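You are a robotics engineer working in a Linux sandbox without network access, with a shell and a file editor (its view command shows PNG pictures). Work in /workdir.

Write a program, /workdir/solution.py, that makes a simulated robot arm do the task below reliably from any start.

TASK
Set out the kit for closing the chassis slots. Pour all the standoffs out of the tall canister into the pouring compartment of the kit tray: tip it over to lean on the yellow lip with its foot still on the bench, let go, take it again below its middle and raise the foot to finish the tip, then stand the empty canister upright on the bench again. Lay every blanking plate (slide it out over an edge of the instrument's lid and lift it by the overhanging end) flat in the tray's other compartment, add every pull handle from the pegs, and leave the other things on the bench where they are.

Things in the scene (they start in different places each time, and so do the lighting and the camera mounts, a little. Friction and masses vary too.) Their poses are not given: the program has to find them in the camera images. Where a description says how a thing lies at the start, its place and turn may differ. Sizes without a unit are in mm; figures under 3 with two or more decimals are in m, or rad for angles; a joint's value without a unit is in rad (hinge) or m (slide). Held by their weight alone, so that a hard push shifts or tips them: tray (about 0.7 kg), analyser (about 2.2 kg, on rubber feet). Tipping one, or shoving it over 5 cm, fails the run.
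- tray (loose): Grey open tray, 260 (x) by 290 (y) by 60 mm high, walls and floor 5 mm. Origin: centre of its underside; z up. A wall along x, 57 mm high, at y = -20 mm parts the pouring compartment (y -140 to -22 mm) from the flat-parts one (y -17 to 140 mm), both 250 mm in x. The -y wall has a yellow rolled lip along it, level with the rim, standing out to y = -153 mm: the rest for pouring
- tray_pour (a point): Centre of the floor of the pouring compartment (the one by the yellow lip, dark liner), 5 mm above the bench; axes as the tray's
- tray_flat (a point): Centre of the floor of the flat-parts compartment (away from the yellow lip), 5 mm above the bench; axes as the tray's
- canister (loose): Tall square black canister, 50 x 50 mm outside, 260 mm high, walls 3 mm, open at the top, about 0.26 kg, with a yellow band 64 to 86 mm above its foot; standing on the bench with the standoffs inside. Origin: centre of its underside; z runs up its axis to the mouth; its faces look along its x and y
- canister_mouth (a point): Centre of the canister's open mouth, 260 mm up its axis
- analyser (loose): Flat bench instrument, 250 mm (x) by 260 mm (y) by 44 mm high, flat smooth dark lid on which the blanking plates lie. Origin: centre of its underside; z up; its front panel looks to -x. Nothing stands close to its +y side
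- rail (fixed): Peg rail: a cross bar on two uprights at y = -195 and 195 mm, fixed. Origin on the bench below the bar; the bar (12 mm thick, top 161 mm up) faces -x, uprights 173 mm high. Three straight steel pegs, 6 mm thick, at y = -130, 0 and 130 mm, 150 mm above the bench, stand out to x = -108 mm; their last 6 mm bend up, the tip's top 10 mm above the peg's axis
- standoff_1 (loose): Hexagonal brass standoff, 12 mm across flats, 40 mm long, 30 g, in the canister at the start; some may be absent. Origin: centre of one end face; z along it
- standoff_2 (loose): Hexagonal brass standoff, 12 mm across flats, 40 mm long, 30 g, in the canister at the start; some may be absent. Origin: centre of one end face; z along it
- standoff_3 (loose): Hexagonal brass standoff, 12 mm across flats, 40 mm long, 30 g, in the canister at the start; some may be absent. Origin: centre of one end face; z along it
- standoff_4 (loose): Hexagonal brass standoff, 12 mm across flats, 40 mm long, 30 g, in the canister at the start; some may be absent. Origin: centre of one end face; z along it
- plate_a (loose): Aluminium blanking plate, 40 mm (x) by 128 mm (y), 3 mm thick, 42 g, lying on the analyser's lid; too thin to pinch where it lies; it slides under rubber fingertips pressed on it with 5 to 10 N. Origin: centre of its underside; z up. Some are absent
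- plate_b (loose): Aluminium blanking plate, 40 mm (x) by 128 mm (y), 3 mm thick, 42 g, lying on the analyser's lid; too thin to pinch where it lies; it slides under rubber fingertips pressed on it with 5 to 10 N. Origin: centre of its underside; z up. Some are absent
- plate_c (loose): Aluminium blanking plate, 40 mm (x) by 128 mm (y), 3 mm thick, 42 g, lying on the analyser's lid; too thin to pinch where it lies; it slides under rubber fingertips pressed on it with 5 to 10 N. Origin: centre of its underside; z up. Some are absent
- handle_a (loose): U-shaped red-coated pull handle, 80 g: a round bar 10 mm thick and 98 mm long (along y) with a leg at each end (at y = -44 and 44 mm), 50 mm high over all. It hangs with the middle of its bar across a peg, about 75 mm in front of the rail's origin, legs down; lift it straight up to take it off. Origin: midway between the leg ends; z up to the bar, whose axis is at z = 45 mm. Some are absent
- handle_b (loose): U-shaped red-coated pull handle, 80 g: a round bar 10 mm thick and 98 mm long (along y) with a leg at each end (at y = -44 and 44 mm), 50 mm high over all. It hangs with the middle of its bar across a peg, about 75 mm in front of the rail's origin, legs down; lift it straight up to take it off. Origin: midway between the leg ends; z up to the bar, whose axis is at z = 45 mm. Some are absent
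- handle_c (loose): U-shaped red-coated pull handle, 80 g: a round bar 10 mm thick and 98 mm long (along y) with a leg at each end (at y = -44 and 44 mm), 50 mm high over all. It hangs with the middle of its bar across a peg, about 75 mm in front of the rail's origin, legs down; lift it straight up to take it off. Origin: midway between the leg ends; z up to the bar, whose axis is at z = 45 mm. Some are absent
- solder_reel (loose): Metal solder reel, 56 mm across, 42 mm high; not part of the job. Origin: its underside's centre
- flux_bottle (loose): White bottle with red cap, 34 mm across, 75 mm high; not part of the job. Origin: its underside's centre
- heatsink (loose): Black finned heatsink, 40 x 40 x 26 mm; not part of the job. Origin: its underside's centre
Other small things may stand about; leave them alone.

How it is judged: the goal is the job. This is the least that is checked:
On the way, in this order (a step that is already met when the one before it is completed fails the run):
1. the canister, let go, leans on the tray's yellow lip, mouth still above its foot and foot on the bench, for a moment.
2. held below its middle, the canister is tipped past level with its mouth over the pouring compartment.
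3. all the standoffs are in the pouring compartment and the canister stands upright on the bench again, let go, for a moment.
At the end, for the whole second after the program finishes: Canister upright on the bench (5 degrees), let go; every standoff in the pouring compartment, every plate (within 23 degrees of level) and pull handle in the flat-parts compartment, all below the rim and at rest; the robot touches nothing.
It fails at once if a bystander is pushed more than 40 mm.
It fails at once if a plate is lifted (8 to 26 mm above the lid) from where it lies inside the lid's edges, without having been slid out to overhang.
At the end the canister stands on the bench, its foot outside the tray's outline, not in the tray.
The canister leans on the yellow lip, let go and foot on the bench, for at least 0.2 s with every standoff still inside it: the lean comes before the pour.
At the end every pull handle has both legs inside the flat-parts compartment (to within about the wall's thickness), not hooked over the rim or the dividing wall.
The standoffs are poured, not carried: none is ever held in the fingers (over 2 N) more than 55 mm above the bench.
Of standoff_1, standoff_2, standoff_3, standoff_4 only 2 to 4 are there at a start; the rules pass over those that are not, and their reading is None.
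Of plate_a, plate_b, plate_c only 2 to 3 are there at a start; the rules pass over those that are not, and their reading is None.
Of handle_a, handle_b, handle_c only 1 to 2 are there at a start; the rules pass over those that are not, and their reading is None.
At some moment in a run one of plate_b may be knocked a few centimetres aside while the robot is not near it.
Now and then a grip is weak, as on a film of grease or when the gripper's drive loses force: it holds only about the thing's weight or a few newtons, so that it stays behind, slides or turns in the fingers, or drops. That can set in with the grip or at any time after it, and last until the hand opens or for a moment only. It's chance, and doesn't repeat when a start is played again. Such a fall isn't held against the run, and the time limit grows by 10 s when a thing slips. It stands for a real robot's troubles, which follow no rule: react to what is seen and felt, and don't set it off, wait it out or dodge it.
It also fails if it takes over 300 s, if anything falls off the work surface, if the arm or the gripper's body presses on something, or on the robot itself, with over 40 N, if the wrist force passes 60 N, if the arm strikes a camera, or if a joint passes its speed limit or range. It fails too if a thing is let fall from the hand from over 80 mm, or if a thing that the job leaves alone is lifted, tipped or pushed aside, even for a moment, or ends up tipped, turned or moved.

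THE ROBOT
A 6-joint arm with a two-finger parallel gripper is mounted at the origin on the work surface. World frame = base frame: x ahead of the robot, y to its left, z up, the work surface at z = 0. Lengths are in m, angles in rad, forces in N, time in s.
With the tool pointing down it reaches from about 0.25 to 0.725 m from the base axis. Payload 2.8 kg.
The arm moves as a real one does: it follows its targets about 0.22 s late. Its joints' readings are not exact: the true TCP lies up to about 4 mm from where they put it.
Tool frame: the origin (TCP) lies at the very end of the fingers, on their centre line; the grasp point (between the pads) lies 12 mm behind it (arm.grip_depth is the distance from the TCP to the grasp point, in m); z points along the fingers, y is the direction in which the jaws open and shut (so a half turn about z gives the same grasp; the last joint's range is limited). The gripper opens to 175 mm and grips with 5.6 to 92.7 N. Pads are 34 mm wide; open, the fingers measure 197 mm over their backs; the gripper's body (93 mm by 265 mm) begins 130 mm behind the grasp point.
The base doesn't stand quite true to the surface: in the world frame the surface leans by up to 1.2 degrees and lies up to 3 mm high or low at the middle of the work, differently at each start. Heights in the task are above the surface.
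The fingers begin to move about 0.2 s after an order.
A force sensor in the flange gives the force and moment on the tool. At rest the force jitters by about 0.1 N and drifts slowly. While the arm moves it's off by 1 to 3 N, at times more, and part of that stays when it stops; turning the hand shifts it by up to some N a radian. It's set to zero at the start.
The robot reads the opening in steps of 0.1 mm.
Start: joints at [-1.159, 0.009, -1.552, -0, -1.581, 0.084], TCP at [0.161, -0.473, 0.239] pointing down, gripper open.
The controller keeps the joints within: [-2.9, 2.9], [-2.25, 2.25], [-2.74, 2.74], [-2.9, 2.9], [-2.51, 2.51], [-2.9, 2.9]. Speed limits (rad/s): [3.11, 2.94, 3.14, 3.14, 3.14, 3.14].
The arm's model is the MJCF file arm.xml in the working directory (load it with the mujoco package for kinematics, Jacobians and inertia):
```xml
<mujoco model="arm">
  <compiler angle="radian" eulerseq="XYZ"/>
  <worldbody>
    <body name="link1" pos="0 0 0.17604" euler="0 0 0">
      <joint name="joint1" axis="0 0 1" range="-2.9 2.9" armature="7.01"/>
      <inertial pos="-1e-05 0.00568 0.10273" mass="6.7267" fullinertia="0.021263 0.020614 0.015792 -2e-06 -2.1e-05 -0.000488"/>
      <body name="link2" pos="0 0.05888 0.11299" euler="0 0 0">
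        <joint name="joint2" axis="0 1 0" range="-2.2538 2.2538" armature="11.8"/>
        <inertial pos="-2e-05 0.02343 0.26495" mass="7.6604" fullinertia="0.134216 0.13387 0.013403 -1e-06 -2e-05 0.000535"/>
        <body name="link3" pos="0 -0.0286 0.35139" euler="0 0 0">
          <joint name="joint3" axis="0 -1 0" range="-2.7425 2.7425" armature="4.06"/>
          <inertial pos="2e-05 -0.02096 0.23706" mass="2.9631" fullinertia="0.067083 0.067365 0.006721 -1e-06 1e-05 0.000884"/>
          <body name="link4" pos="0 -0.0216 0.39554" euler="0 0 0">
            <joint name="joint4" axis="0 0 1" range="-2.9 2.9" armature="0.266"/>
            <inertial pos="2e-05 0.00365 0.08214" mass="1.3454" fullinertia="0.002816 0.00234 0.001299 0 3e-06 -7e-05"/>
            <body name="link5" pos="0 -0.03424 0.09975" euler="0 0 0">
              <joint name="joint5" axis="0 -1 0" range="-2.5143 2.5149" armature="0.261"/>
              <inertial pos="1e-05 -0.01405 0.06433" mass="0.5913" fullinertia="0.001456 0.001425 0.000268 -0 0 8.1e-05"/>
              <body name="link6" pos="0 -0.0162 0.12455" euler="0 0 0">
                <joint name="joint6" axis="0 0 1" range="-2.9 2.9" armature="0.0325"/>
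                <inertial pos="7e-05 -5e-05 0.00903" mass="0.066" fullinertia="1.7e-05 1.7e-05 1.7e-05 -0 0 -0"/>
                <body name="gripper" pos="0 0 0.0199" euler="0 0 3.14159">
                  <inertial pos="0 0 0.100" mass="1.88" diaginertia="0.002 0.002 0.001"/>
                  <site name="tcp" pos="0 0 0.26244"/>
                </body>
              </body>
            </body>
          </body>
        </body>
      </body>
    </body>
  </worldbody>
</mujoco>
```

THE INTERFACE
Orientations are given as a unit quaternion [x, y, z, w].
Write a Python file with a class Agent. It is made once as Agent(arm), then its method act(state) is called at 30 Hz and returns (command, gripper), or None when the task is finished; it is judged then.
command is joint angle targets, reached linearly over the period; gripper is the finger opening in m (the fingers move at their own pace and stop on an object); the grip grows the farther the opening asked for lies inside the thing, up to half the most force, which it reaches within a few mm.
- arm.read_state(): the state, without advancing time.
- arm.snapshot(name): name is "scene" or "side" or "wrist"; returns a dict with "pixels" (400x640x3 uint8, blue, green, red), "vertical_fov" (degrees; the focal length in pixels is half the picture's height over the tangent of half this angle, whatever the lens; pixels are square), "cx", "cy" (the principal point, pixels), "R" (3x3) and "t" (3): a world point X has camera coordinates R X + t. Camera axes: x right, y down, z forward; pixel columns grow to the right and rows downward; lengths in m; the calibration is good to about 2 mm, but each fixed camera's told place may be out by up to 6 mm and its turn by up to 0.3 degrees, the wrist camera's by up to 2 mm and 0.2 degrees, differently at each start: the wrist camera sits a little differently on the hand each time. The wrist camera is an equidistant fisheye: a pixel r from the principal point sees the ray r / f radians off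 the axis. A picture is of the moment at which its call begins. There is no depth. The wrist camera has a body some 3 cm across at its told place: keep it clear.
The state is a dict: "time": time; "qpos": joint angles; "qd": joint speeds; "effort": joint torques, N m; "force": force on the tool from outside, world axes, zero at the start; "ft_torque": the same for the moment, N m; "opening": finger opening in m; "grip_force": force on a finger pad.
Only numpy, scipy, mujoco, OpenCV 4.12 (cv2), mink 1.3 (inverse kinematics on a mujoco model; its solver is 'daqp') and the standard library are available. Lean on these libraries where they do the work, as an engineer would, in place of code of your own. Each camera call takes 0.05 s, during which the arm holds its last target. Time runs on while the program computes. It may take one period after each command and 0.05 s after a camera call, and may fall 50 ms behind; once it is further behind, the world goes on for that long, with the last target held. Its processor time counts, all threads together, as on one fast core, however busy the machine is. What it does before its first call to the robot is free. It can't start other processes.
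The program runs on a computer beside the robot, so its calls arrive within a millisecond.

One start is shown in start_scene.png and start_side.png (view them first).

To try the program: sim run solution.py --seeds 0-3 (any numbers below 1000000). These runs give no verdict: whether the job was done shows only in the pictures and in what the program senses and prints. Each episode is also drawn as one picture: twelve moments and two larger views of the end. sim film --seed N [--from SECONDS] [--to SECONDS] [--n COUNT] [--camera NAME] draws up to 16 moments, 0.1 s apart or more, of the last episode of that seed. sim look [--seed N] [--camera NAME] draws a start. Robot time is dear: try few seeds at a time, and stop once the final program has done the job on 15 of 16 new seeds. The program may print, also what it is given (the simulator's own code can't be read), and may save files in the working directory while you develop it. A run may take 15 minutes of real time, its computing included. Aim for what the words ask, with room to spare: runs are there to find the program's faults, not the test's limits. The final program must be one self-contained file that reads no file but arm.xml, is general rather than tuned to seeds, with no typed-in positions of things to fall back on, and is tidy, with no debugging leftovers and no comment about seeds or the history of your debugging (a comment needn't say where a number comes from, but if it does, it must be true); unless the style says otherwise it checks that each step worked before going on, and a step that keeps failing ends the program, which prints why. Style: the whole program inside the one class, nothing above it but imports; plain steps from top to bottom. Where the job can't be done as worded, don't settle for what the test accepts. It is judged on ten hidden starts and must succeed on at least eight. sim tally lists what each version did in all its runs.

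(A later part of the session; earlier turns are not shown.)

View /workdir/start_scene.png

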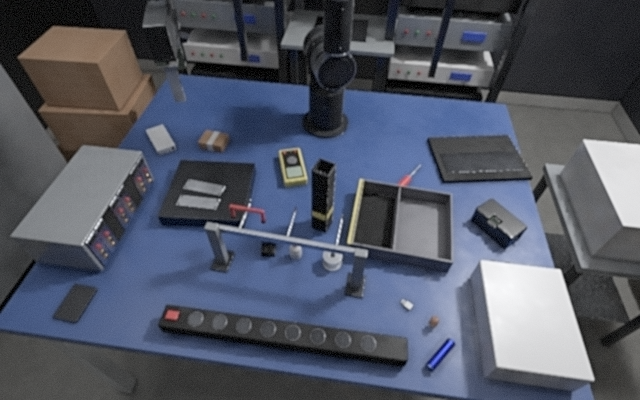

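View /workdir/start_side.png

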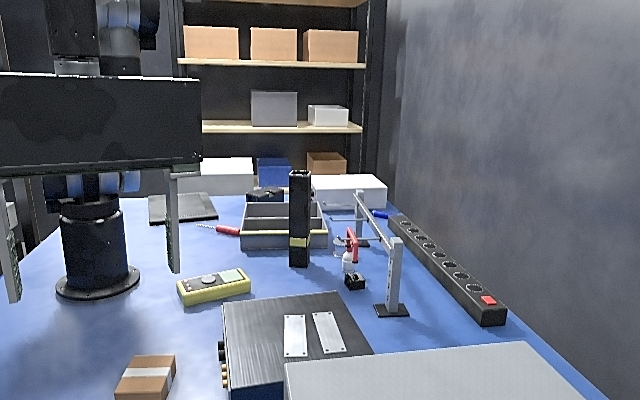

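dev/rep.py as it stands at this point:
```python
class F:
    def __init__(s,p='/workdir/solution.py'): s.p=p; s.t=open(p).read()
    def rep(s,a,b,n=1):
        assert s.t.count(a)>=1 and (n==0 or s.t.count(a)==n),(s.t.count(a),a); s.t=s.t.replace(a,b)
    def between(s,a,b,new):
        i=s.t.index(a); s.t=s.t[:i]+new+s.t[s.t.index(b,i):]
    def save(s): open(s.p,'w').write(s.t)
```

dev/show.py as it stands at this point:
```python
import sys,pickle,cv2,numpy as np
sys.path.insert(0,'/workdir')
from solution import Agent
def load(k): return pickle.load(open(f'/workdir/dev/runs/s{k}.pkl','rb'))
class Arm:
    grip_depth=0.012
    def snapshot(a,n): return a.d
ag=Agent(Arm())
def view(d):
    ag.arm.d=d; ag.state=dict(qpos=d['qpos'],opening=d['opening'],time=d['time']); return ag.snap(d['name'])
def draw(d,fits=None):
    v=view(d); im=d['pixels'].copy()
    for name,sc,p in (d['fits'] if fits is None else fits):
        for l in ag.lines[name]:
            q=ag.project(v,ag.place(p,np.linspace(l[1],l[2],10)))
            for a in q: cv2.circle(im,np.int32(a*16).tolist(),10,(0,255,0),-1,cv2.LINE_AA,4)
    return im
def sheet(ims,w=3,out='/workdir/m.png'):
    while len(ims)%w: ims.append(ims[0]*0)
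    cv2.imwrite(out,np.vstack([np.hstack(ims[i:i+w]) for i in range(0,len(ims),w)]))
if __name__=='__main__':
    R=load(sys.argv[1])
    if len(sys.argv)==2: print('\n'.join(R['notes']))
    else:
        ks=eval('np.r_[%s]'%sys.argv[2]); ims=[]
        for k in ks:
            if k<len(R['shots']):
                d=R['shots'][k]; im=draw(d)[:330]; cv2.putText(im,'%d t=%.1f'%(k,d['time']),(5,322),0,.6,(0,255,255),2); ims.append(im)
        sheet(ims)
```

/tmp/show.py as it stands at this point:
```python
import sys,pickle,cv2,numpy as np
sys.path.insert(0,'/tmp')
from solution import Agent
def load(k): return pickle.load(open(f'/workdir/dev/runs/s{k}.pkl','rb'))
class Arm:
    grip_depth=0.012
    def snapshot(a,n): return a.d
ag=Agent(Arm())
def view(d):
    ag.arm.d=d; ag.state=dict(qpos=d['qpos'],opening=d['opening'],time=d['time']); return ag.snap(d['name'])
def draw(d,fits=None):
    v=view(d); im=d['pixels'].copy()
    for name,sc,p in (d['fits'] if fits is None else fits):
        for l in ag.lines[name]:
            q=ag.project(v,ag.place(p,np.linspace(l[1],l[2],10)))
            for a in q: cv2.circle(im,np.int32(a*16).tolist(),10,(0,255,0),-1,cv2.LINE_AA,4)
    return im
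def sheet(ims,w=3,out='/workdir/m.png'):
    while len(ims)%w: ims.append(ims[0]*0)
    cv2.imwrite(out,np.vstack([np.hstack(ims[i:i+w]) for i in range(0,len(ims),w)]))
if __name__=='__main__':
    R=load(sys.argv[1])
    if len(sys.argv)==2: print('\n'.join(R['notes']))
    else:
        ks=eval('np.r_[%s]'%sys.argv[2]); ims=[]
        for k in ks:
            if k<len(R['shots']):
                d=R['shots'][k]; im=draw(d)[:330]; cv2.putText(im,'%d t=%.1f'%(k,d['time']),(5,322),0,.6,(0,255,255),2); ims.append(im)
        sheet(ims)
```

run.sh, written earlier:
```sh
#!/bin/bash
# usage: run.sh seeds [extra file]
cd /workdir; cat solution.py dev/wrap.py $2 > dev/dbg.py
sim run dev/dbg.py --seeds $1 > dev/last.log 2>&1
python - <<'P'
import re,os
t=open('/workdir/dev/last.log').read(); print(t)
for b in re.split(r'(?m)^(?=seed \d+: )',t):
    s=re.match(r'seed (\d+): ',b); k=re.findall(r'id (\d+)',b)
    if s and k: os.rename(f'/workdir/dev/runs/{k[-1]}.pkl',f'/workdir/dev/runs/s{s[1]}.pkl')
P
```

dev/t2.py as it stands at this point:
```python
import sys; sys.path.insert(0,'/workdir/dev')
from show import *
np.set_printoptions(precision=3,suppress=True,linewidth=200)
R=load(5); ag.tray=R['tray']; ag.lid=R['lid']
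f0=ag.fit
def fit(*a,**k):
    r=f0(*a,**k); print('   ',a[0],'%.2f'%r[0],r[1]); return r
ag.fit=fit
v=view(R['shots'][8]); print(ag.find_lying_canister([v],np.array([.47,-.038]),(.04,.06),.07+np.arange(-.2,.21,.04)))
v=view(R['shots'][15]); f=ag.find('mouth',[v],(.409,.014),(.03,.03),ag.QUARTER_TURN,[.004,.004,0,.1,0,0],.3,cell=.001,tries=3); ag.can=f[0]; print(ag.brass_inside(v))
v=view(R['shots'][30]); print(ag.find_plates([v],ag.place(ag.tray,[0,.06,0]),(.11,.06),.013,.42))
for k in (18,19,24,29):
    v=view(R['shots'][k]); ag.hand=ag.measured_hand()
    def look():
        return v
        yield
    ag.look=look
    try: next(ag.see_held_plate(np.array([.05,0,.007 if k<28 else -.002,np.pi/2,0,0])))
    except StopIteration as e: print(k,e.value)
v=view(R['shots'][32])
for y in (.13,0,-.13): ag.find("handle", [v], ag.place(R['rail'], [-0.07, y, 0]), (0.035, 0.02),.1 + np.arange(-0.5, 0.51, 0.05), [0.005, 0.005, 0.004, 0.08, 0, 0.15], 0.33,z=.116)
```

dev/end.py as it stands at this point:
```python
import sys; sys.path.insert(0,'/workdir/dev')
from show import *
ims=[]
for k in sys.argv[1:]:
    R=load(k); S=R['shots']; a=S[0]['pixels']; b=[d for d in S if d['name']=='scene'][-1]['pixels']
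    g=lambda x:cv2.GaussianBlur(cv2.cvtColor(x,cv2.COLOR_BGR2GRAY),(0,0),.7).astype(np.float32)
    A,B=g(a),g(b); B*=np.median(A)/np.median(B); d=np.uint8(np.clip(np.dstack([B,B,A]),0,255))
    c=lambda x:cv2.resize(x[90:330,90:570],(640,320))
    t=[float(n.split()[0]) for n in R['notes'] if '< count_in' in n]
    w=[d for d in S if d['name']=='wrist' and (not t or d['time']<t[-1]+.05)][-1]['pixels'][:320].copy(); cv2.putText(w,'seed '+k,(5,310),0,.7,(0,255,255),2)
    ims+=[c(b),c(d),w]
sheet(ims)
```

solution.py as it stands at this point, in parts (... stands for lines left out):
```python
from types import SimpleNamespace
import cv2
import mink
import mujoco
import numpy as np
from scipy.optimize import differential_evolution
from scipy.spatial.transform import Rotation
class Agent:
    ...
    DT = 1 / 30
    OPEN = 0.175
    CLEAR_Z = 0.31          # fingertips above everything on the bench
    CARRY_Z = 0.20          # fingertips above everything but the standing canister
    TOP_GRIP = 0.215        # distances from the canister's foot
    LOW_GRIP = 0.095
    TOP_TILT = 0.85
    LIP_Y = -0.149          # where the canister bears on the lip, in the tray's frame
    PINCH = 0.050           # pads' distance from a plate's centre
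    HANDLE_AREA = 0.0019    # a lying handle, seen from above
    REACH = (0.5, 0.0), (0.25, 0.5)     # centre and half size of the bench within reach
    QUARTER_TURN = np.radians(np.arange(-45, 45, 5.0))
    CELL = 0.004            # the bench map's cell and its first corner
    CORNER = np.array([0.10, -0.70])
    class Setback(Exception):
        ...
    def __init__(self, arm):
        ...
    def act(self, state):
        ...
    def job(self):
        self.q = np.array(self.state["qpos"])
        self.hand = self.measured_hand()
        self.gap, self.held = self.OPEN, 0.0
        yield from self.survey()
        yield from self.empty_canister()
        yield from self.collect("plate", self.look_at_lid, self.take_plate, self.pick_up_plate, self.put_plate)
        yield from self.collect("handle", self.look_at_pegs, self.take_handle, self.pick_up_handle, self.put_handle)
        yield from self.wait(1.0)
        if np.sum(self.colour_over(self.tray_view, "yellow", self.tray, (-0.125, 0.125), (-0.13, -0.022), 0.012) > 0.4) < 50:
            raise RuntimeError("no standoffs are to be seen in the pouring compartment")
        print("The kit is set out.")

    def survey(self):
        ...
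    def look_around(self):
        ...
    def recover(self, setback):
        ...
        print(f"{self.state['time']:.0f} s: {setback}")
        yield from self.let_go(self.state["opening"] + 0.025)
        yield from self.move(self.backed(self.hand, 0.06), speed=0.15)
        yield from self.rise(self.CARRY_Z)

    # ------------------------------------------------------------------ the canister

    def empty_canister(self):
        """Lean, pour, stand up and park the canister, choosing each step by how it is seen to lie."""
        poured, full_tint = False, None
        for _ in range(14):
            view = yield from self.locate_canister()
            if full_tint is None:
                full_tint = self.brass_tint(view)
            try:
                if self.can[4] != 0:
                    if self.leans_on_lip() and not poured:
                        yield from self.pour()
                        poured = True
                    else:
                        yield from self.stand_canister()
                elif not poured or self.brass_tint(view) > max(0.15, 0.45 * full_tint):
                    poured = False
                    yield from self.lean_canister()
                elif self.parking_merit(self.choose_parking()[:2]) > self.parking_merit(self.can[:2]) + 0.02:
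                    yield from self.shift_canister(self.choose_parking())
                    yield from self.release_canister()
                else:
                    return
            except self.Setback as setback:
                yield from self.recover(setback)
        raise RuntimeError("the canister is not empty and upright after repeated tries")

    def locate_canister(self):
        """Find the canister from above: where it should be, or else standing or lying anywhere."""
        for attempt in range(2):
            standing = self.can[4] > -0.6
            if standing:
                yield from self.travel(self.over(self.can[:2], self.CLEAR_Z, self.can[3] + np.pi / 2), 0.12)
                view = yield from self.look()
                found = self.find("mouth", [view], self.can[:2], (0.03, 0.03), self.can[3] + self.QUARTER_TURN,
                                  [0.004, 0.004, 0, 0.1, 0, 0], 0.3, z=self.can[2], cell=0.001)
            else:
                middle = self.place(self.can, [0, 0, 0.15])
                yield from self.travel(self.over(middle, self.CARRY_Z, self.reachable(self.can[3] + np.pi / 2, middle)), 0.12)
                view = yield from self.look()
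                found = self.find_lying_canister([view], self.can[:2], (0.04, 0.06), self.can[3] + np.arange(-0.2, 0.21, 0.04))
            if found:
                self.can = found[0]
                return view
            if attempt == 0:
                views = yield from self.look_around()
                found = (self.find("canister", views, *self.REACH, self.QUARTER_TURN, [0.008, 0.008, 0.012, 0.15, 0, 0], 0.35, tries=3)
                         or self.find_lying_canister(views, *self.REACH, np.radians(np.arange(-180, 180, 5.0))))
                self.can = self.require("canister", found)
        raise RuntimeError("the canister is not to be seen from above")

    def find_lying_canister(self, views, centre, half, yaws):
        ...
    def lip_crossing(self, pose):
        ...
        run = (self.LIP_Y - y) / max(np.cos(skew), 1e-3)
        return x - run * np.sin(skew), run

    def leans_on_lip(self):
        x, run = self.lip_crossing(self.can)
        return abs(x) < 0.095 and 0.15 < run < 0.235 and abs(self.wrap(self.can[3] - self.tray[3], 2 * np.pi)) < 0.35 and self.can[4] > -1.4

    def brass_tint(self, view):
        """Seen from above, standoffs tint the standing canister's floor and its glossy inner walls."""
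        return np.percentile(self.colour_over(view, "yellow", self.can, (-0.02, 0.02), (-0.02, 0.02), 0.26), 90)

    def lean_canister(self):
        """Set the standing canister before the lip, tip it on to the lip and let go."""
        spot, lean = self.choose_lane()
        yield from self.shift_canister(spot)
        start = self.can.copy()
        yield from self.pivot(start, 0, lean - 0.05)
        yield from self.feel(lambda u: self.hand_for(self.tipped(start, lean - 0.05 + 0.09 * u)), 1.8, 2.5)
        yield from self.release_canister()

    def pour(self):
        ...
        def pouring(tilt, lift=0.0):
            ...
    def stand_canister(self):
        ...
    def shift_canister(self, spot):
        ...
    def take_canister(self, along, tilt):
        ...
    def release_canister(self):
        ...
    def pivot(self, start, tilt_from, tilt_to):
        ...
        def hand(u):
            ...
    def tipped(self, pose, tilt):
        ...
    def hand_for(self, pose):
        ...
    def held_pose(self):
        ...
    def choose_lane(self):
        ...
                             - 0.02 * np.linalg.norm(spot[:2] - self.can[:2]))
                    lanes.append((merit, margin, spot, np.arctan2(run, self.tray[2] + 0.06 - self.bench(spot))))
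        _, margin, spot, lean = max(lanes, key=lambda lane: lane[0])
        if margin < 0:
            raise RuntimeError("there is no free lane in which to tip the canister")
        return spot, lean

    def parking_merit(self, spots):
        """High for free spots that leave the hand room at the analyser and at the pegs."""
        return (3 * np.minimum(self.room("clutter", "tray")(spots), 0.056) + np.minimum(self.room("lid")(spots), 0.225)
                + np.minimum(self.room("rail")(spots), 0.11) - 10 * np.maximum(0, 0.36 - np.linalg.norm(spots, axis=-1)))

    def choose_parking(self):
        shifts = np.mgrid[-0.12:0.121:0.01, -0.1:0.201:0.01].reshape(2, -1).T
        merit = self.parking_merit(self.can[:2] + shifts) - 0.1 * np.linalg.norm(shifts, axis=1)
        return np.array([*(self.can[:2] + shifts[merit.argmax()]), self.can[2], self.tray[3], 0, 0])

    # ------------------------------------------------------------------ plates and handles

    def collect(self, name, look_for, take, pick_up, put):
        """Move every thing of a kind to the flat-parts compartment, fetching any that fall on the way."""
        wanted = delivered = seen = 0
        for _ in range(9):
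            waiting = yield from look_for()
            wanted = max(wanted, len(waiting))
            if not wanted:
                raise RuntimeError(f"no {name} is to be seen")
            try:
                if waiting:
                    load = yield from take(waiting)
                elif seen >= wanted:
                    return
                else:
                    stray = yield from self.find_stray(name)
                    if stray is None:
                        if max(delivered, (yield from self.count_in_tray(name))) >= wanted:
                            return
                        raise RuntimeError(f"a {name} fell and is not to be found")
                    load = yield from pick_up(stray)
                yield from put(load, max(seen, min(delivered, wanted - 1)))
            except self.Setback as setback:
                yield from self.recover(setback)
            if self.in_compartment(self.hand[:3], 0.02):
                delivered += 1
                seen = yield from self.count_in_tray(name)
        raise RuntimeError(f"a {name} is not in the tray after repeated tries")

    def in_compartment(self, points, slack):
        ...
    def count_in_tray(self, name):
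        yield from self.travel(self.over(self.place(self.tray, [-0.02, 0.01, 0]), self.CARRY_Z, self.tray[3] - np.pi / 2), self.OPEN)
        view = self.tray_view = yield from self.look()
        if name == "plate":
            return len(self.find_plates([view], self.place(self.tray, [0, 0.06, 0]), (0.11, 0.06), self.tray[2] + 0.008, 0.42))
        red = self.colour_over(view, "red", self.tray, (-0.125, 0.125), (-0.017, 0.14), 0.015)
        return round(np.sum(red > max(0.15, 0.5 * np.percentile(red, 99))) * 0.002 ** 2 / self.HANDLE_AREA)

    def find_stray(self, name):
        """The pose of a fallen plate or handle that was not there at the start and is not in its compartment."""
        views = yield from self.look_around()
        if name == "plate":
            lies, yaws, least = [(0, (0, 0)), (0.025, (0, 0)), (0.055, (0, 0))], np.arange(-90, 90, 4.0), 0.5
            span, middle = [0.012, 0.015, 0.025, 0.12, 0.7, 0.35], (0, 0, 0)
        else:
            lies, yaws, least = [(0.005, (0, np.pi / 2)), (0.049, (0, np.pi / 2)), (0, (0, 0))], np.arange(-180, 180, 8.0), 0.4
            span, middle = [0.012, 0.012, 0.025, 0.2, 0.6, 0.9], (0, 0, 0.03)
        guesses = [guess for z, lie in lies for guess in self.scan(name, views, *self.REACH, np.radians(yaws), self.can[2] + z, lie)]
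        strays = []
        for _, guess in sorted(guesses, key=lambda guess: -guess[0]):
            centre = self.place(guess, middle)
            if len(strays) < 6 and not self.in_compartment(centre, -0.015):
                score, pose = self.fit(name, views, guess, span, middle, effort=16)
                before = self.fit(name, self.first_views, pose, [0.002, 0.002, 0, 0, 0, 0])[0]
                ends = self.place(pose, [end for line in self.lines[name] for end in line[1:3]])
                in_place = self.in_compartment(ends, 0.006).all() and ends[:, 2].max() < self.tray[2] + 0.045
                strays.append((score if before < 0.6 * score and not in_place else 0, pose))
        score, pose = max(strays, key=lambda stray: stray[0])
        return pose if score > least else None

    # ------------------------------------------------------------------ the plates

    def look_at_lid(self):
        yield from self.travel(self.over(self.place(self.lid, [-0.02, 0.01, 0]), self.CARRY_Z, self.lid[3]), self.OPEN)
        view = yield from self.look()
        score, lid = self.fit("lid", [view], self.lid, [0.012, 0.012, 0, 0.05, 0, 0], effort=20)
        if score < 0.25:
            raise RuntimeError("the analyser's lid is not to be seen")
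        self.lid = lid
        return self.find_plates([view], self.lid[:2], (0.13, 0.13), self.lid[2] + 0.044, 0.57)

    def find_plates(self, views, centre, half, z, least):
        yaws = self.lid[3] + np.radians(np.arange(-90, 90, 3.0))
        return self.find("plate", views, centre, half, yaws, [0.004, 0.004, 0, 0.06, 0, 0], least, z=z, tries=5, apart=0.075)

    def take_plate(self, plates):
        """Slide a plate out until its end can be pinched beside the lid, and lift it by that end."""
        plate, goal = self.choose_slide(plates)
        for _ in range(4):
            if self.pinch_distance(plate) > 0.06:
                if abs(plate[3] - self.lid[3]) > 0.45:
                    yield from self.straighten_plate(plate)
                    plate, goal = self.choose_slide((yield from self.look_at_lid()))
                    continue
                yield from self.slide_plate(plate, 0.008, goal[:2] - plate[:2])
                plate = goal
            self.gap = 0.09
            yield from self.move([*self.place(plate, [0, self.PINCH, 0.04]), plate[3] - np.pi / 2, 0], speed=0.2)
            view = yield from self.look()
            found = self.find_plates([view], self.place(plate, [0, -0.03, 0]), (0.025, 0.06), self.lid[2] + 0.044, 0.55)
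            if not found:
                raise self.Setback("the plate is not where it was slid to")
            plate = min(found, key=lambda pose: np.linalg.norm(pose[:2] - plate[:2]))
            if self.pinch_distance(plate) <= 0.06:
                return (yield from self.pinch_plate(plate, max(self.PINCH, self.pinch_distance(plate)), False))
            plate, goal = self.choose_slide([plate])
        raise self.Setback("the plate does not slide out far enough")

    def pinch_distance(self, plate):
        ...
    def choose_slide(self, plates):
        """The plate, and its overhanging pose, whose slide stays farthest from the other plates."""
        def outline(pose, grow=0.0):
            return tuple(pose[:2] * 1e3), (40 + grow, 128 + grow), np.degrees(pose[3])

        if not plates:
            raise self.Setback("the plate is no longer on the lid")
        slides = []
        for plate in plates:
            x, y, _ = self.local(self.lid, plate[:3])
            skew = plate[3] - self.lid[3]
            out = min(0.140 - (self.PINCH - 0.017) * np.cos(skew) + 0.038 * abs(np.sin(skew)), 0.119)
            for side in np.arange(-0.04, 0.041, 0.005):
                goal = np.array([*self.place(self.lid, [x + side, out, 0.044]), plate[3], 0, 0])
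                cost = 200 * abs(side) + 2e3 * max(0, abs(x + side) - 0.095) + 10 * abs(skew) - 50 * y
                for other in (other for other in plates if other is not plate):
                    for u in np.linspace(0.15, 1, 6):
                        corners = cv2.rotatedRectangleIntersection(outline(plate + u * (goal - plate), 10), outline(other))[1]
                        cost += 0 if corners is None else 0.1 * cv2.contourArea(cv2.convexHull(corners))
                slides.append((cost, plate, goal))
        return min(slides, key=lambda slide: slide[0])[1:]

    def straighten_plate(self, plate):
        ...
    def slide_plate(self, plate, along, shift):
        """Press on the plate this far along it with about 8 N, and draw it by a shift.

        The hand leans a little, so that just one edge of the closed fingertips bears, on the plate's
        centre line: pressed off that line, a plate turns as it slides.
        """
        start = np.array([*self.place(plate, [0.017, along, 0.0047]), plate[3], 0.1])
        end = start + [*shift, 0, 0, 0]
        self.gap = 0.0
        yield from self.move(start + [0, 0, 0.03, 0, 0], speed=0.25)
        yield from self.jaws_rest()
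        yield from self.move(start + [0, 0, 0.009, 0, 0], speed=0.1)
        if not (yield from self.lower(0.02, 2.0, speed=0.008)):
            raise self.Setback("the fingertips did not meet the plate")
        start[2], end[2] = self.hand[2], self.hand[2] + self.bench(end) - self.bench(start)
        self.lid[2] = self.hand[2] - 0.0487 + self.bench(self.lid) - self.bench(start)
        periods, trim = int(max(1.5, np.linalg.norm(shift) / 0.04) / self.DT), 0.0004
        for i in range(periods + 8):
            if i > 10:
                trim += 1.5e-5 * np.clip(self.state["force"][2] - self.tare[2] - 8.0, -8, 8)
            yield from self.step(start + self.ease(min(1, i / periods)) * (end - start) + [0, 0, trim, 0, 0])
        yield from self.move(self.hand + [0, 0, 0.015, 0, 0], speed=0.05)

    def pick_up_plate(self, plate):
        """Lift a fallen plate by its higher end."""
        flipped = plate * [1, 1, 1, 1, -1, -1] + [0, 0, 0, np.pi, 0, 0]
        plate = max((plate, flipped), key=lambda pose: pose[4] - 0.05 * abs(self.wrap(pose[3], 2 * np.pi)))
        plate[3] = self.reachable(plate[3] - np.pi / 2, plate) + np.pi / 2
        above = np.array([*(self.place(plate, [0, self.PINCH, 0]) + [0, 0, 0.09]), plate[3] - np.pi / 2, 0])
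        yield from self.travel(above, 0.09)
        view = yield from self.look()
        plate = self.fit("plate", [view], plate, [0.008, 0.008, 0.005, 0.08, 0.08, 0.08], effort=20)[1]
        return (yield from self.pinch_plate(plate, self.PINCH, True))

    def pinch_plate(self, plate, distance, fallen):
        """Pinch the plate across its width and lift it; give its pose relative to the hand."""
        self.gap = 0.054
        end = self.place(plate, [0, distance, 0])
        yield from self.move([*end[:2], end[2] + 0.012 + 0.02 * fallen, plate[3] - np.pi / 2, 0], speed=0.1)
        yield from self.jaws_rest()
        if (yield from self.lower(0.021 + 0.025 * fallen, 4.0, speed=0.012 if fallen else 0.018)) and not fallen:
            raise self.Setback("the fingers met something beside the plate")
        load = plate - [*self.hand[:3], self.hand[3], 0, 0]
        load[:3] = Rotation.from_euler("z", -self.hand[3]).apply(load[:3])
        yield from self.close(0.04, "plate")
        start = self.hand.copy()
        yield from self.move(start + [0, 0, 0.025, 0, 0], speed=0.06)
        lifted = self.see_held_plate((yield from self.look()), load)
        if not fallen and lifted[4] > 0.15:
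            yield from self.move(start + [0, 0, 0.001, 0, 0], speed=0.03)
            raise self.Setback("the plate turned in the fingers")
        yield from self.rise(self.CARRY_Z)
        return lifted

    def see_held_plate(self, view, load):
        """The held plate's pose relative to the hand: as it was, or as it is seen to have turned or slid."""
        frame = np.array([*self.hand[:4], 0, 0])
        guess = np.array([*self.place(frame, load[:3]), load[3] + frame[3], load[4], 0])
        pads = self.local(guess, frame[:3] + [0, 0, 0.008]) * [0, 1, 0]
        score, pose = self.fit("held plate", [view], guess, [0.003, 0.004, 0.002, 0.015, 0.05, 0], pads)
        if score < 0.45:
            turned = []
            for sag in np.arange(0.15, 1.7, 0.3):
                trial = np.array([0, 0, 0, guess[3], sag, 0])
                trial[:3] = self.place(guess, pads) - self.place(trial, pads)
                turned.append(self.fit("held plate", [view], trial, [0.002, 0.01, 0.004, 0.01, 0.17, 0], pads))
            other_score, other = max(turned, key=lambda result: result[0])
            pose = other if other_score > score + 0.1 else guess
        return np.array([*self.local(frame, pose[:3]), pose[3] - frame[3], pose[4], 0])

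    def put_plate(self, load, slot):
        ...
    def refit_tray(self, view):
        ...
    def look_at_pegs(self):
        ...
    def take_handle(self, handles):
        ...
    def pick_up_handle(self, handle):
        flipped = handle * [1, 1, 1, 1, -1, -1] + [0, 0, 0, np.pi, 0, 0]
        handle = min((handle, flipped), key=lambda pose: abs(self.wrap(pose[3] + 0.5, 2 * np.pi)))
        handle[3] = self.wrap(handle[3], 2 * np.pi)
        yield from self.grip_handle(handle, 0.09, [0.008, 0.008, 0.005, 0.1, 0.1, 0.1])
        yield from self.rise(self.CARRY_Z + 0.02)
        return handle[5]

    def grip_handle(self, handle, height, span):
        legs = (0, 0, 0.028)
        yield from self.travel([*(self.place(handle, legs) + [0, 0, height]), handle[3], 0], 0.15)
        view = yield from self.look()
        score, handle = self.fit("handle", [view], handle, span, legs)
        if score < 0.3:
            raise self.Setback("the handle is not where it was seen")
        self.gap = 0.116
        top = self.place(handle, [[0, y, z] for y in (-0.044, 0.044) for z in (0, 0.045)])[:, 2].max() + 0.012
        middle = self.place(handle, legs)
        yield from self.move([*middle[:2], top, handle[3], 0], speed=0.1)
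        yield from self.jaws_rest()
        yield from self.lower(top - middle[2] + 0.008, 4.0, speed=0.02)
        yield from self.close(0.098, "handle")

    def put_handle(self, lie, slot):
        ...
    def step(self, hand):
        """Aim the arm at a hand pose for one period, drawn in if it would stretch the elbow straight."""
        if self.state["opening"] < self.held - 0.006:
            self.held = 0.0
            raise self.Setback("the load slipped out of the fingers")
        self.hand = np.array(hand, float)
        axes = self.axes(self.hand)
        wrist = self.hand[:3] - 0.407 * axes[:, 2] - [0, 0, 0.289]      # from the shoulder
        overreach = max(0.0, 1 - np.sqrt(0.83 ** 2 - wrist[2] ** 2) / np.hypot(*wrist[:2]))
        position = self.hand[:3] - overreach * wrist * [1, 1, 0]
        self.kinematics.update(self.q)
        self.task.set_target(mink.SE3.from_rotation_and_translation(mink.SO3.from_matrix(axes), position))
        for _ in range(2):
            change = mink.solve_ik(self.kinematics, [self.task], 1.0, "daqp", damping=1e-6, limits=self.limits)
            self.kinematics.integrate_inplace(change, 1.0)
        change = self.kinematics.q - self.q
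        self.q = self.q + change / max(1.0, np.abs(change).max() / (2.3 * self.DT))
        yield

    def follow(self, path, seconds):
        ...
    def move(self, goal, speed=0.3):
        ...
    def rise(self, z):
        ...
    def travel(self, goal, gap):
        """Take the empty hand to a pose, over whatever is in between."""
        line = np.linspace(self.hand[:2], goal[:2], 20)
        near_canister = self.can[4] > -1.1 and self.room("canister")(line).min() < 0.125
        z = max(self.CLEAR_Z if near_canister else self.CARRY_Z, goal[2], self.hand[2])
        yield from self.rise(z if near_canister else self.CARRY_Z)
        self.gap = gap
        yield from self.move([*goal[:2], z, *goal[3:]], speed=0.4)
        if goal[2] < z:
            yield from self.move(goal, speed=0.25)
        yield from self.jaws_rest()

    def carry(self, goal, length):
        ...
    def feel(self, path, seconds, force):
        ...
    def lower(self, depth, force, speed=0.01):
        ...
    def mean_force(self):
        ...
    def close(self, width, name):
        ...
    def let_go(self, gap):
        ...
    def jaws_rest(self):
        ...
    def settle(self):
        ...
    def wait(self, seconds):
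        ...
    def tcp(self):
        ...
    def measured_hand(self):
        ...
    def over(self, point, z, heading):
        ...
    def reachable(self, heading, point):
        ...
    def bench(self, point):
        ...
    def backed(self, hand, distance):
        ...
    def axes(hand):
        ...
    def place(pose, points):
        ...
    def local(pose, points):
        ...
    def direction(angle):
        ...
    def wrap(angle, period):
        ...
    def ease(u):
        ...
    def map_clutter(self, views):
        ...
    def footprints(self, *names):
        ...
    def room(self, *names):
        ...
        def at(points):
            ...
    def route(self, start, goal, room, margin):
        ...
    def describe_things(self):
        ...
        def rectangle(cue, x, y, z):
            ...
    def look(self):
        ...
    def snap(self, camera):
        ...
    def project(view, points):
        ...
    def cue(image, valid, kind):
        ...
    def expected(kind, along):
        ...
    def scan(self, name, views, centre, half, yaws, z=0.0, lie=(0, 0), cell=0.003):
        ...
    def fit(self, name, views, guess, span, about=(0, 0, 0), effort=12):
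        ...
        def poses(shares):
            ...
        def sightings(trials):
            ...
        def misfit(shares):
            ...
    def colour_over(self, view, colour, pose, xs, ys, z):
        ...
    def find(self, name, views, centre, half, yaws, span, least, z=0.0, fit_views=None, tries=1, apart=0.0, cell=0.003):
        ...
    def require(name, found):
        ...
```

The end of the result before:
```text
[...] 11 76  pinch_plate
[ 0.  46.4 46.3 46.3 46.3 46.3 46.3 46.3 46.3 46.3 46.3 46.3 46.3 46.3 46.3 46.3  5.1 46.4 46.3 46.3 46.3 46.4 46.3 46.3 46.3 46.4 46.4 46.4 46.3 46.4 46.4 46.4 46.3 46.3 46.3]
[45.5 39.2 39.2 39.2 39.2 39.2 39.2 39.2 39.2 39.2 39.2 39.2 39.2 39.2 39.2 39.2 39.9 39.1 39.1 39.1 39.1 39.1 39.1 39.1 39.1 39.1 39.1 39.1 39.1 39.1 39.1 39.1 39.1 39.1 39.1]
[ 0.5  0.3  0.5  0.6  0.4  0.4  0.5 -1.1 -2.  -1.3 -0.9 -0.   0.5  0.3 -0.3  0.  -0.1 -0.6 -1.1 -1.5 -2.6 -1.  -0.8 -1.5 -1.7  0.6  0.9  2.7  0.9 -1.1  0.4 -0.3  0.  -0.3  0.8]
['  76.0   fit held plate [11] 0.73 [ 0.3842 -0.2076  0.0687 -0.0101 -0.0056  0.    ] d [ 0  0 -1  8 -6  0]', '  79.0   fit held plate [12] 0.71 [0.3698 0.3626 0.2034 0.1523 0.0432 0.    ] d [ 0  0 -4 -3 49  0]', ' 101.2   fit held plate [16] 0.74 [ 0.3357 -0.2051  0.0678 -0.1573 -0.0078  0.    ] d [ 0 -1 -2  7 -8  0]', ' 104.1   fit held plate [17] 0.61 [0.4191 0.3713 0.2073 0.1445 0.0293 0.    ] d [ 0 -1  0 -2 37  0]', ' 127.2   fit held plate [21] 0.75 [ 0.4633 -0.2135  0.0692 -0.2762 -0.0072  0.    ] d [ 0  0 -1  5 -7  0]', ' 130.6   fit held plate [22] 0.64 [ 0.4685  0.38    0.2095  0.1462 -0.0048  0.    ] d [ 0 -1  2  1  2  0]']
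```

```bash
cd /workdir; python - <<'E'
import sys; sys.path.insert(0,'dev')
from rep import F
f=F()
f.rep("        yield from self.empty_canister()\n","        yield from self.tend_canister(poured=False, distance_from_work=self.room(\"lid\"))\n")
f.between("    def empty_canister(","    def locate_canister(",'''    def tend_canister(self, poured, distance_from_work):
        """Lean, pour, stand up and park the canister, choosing each step by how it is seen to lie."""
        for _ in range(12):
            view = yield from self.locate_canister()
            try:
                if self.can[4] != 0 and self.leans_on_lip() and not poured:
                    yield from self.pour()
                    poured = True
                elif self.can[4] != 0:
                    yield from self.stand_canister()
                elif not poured or self.brass_inside(view):
                    poured = False
                    yield from self.lean_canister()
                elif (spot := self.choose_parking(distance_from_work)) is not None:
                    yield from self.shift_canister(spot)
                    yield from self.release_canister()
                else:
                    return
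            except self.Setback as setback:
                yield from self.recover(setback)
        raise RuntimeError("the canister is not empty and upright after repeated tries")

''')
f.rep("0.3, z=self.can[2], cell=0.001)","0.35, z=self.bench(self.can), cell=0.001)")
f.between("    def brass_tint(","    def lean_canister(",'''    def brass_inside(self, view):
        """Seen from above, standoffs give the glossy inner walls a warm tint, even through a blue haze of glare."""
        points = self.place(self.can, np.mgrid[-0.019:0.02:0.001, -0.019:0.02:0.001, 0.26:0.261].reshape(3, -1).T)
        smooth = cv2.GaussianBlur(view.image, (0, 0), 1)
        blue, _, red = cv2.remap(smooth, self.project(view, points[None]), None, cv2.INTER_LINEAR)[0].T
        warmest, haze = np.percentile(red - blue, [95, 10])
        return warmest - 0.75 * min(haze, 0) > 12

''')
f.between("    def parking_merit(","    # ------------------------------------------------------------------ plates and handles",'''    def choose_parking(self, distance_from_work):
        """A free spot for the canister that leaves the hand room for its next work, or None if it is well placed."""
        shifts = np.vstack([[0, 0], np.mgrid[-0.15:0.151:0.01, -0.2:0.201:0.01].reshape(2, -1).T])
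        spots = self.can[:2] + shifts
        merit = (np.minimum(distance_from_work(spots), 0.225) + np.minimum(self.room("rail")(spots), 0.11)
                 + 3 * np.minimum(self.room("clutter", "tray", "lid")(spots), 0.056)
                 - 10 * np.maximum(0, 0.36 - np.linalg.norm(spots, axis=1)) - 0.1 * np.linalg.norm(shifts, axis=1))
        if merit.max() < merit[0] + 0.018:
            return None
        return np.array([*spots[merit.argmax()], self.can[2], self.tray[3], 0, 0])

''')
f.between("    def find_stray(","    # ------------------------------------------------------------------ the plates",'''    def find_stray(self, name):
        """The pose of a fallen plate or handle: sought everywhere, then measured from both sides."""
        stray = self.newcomer(name, (yield from self.look_around()), (0.45, 0.0), (0.27, 0.5), 0.28)
        if stray is None:
            return None
        views = []
        for side in (-0.09, 0.09):
            yield from self.move(self.over(stray[:2] + [0.03, side], self.CLEAR_Z, 0))
            views.append((yield from self.look()))
        return self.newcomer(name, views, stray[:2], (0.06, 0.06), 0.38)

    def newcomer(self, name, views, centre, half, least):
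        """The best match for a thing that was not there at the start and does not lie in its compartment."""
        if name == "plate":
            lies, yaws = [(0, (0, 0)), (0.025, (0, 0)), (0.055, (0, 0))], np.arange(-90, 90, 4.0)
            span, middle = [0.012, 0.015, 0.025, 0.12, 0.7, 0.35], (0, 0, 0)
        else:
            lies, yaws = [(0.005, (0, np.pi / 2)), (0.049, (0, np.pi / 2)), (0, (0, 0))], np.arange(-180, 180, 8.0)
            span, middle = [0.012, 0.012, 0.025, 0.2, 0.6, 0.9], (0, 0, 0.03)
        matches = [match for z, lie in lies
                   for match in self.scan(name, views, centre, half, np.radians(yaws), self.bench(centre) + z, lie)]
        guesses = [guess for _, guess in sorted(matches, key=lambda match: -match[0])
                   if not self.in_compartment(self.place(guess, middle), -0.015)]
        best = None
        for guess in guesses[:8]:
            score, pose = self.fit(name, views, guess, span, middle, effort=16)
            before = self.fit(name, self.first_views, pose, [0.002, 0.002, 0, 0, 0, 0])[0]
            ends = self.place(pose, [end for line in self.lines[name] for end in line[1:3]])
            in_place = self.in_compartment(ends, 0.006).all() and ends[:, 2].max() < self.tray[2] + 0.045
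            if score > least and before < 0.6 * score and not in_place:
                least, best = score, pose
        return best

    def hand_outline(self, hand):
        """Points of the hand's body and camera, seen from above."""
        points = [[x, y, 0] for x in (-0.047, 0, 0.047) for y in np.linspace(-0.133, 0.133, 9)] + [[0.1, 0, 0]]
        return self.place(np.array([*hand[:4], 0, 0]), points)[:, :2]

    def make_room(self, hand, stray):
        """Before reaching down for a fallen thing, move the canister if the hand's body would meet it."""
        outline = self.hand_outline(hand)
        if hand[2] < 0.035 and self.room("rail")(outline).min() < 0.005:
            raise RuntimeError("a part fell too near the rail for the hand to reach it")
        if self.room("canister")(outline).min() < 0.02:
            cv2.circle(self.clutter, np.int32((stray[:2] - self.CORNER) / self.CELL)[::-1].tolist(), int(0.065 / self.CELL), 1, -1)
            yield from self.tend_canister(True, lambda spots: 0.14 + np.linalg.norm(spots[:, None] - outline, axis=2).min(1))
            if self.room("canister")(outline).min() < 0.01:
                raise RuntimeError("a part fell where the canister cannot be got out of the way")

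''')
f.rep('''                        if max(delivered, (yield from self.count_in_tray(name))) >= wanted:
                            return
''','''                        if max(delivered, (yield from self.count_in_tray(name))) >= wanted:
                            return
''')
f.rep('''            self.gap = 0.09
            yield from self.move([*self.place(plate, [0, self.PINCH, 0.04]), plate[3] - np.pi / 2, 0], speed=0.2)
''','''                yield from self.move([*self.place(plate, [0, self.PINCH, 0.04]), plate[3] - np.pi / 2, 0], speed=0.2)
                yield from self.let_go(0.056)
            else:
                yield from self.travel([*self.place(plate, [0, self.PINCH, 0.04]), plate[3] - np.pi / 2, 0], 0.056)
''')
f.rep('''"""The plate, and its overhanging pose, whose slide stays farthest from the other plates."""''','''"""The plate, and its overhanging pose, that keep best clear of the other plates and the hand of the rail."""''')
f.rep("        slides = []\n","        slides, pegs = [], self.room(\"rail\")\n")
f.rep("for side in np.arange(-0.04, 0.041, 0.005):","for side in np.arange(-0.07, 0.071, 0.005):")
f.rep('''                for other in (other for''','''                fingers = self.place(goal, [[dx, dy, 0] for dx in (-0.04, 0.04) for dy in (0.0, 0.035, 0.075)])
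                body = self.local(self.rail, self.place(goal, [0.133, self.PINCH, 0]))[0]
                cost += 2e4 * max(0, 0.02 - pegs(fingers).min()) + 5e3 * max(0, body + 0.025)
                for other in (other for''')
f.rep("[0.017, along, 0.0047]), plate[3], 0.1])","[-0.017, along, 0.0047]), plate[3], -0.1])")
f.rep('''        self.gap = 0.0
        yield from self.move(start + [0, 0, 0.03, 0, 0], speed=0.25)
        yield from self.jaws_rest()
        yield from self.move(start + [0, 0, 0.009, 0, 0], speed=0.1)
''','''        yield from self.travel(start + [0, 0, 0.009, 0, 0], 0.0)
''')
f.rep('''        if goal[2] < z:
            yield from self.move(goal, speed=0.25)
        yield from self.jaws_rest()
''','''        yield from self.jaws_rest()
        if goal[2] < z:
            yield from self.move(goal, speed=0.2)
''')
f.between('''        """Lift a fallen plate by its higher end."""''',"    def pinch_plate(",'''        """Lift a fallen plate by the end that is higher or leaves the hand more room."""
        def hand(pose):
            return np.array([*self.place(pose, [0, self.PINCH, 0]), pose[3] - np.pi / 2, 0])

        ends = [plate.copy(), plate * [1, 1, 1, 1, -1, -1] + [0, 0, 0, np.pi, 0, 0]]
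        for pose in ends:
            pose[3] = self.reachable(pose[3] - np.pi / 2, pose) + np.pi / 2
        bearing, room = np.arctan2(plate[1], plate[0]), self.room("rail", "canister")
        plate = max(ends, key=lambda pose: pose[4] + 10 * min(room(self.hand_outline(hand(pose))).min(), 0.02)
                    - 10 * (abs(hand(pose)[3] - bearing) > 2.7) - 0.01 * abs(pose[3]))
        yield from self.make_room(hand(plate), plate)
        yield from self.travel(hand(plate) + [0, 0, 0.06, 0, 0], 0.06)
        view = yield from self.look()
        plate = self.fit("plate", [view], plate, [0.008, 0.008, 0.003, 0.08, 0.05, 0.05], effort=20)[1]
        return (yield from self.pinch_plate(plate, self.PINCH, True))

''')
f.rep("if not fallen and lifted[4] > 0.15:","if not fallen and (lifted[4] > 0.15 or self.state[\"grip_force\"] < 15):")
f.rep('"the plate turned in the fingers"','"the plate is slipping in the fingers"')
f.rep("if other_score > score + 0.1 else","if other_score > score + 0.06 else")
f.rep('''        yield from self.grip_handle(handle, 0.09,''','''        yield from self.make_room([*self.place(handle, [0, 0, 0.028]), handle[3], 0], handle)
        yield from self.grip_handle(handle, 0.09,''')
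f.rep('''        if self.state["opening"] < self.held - 0.006:
''','''        self.slack = self.slack + 1 if self.held and self.state["grip_force"] < 0.2 else 0
        if self.state["opening"] < self.held - 0.006 or self.slack > 8:
''')
f.rep("self.gap, self.held = self.OPEN, 0.0","self.gap, self.held, self.slack = self.OPEN, 0.0, 0")
f.rep("[0, 0, height]), handle[3], 0], 0.15)","[0, 0, height]), handle[3], 0], 0.13)")
f.save()
w=F('dev/wrap.py')
w.rep("brass_tint","brass_inside",0); w.rep("float(r),v.k","r,v.k"); w.rep(" recover'"," recover make_room straighten_plate'")
w.save()
x=F('dev/x_fault.py')
x.between("PLAN={","class Agent",'''PLAN={
'7669':[('pour',1,lambda s:s.hand[4]<-.2,.054,.5),('put_plate',1,lambda s:s.hand[1]>-.1,.046,.15)],
'1773':[('put_plate',1,lambda s:s.hand[1]>-.1,.03997,.2),('put_handle',1,lambda s:s.hand[1]>.17,.104,.2)],
'1325':[('put_plate',2,lambda s:s.hand[1]>.13,.046,.15),('put_plate',3,lambda s:s.hand[1]>0,.03997,.12)],
'3909':[('pour',1,lambda s:s.hand[4]<-1.05,.054,.4),('pinch_plate',1,lambda s:s.hand[2]>.16,.046,.15),('put_handle',1,lambda s:s.hand[1]>.3,.104,.2)],
}
''')
x.save()
E
python - <<'E'
import sys; sys.path.insert(0,'/workdir/dev')
from show import *
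np.set_printoptions(precision=3,suppress=True)
R=load(3); ag.lid,ag.rail,ag.tray=R['lid'],R['rail'],R['tray']
print(ag.choose_slide([np.array([0.4024,-0.2986,0.0402,-0.1168,0,0]),np.array([0.5093,-0.292,0.0402,-0.0626,0,0])]))
print(ag.choose_slide([np.array([0.5093,-0.292,0.0402,-0.0626,0,0])]))
for k in (1,2,3,4,7,9):
    print(k,[bool(( setattr(ag,'can',m[0][2]),ag.brass_inside(view(d)))[1]) for d in load(k)['shots'] if (m:=[f for f in d['fits'] if f[0]=='mouth'])])
E
time dev/run.sh 1,3,7,10 dev/x_fault.py;  python dev/end.py 1 3 7 10
```

View /workdir/m.png

```text
(array([ 0.402, -0.299,  0.04 , -0.117,  0.   ,  0.   ]), array([ 0.4  , -0.202,  0.042, -0.117,  0.   ,  0.   ]))
(array([ 0.509, -0.292,  0.04 , -0.063,  0.   ,  0.   ]), array([ 0.497, -0.201,  0.042, -0.063,  0.   ,  0.   ]))
1 [True, True, True, True]
2 [True, False, False]
3 [True, False, False]
4 [True, False, False]
7 [True, True, False, False]
9 [True, False, False]
seed 1: ran (179.17 s, 8.22 s of it while the program computed)
  peaks (forces smoothed over 0.04 s; joint_speed as a share of its limit): {'wrist_N': 33.49, 'joint_speed': 0.73}
  printed:
    29.7 fault pour
    30 s: the load slipped out of the fingers
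    88.6 fault put_plate
    89 s: the load slipped out of the fingers
    id 76699 wall 403 snap 20 n 25
    150 s: the load slipped out of the fingers
    The kit is set out.
    id 76699 wall 504 snap 28 n 35
seed 3: ran (174.34 s, 7.24 s of it while the program computed)
  peaks (forces smoothed over 0.04 s; joint_speed as a share of its limit): {'wrist_N': 15.44, 'joint_speed': 0.73}
  printed:
    80.3 fault put_plate
    107 s: the load slipped out of the fingers
    141.6 fault put_handle
    142 s: the load slipped out of the fingers
    Stopped at 172 s: a part fell too near the rail for the hand to reach it
    id 17730 wall 452 snap 31 n 36
seed 7: ran (230.2 s, 9.48 s of it while the program computed)
  peaks (forces smoothed over 0.04 s; joint_speed as a share of its limit): {'wrist_N': 37.37, 'joint_speed': 0.73}
  printed:
    111.3 fault put_plate
    112 s: the load slipped out of the fingers
    134.5 fault put_plate
    id 13259 wall 419 snap 22 n 30
    id 13259 wall 423 snap 22 n 30
    The kit is set out.
    id 13259 wall 614 snap 34 n 47
seed 10: ran (272.58 s, 20.77 s of it while the program computed)
  peaks (forces smoothed over 0.04 s; joint_speed as a share of its limit): {'wrist_N': 41.95, 'joint_speed': 0.73}
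  printed:
    33.0 fault pour
    33 s: the load slipped out of the fingers
    90.2 fault pinch_plate
    91 s: the load slipped out of the fingers
    145 s: the load slipped out of the fingers
    id 39090 wall 458 snap 32 n 34
    169 s: the fingers have no firm grip on the plate
    id 39090 wall 480 snap 32 n 34
    190 s: the fingers have no firm grip on the plate
    id 39090 wall 620 snap 43 n 48
    212 s: the fingers have no firm grip on the plate
    id 39090 wall 643 snap 43 n 48
    232 s: the fingers have no firm grip on the plate
    251 s: the fingers have no firm grip on the plate
    270 s: the fingers have no firm grip on the plate
    Stopped at 271 s: a plate is not in the tray after repeated tries
    id 39090 wall 871 snap 61 n 71
seed 1 drawn, picture: /workdir/pics/film_32_1.png
seed 3 drawn, picture: /workdir/pics/film_32_3.png
seed 7 drawn, picture: /workdir/pics/film_32_7.png
seed 10 drawn, picture: /workdir/pics/film_32_10.png
4 run


real	14m44.656s
user	0m0.116s
sys	0m0.024s
```

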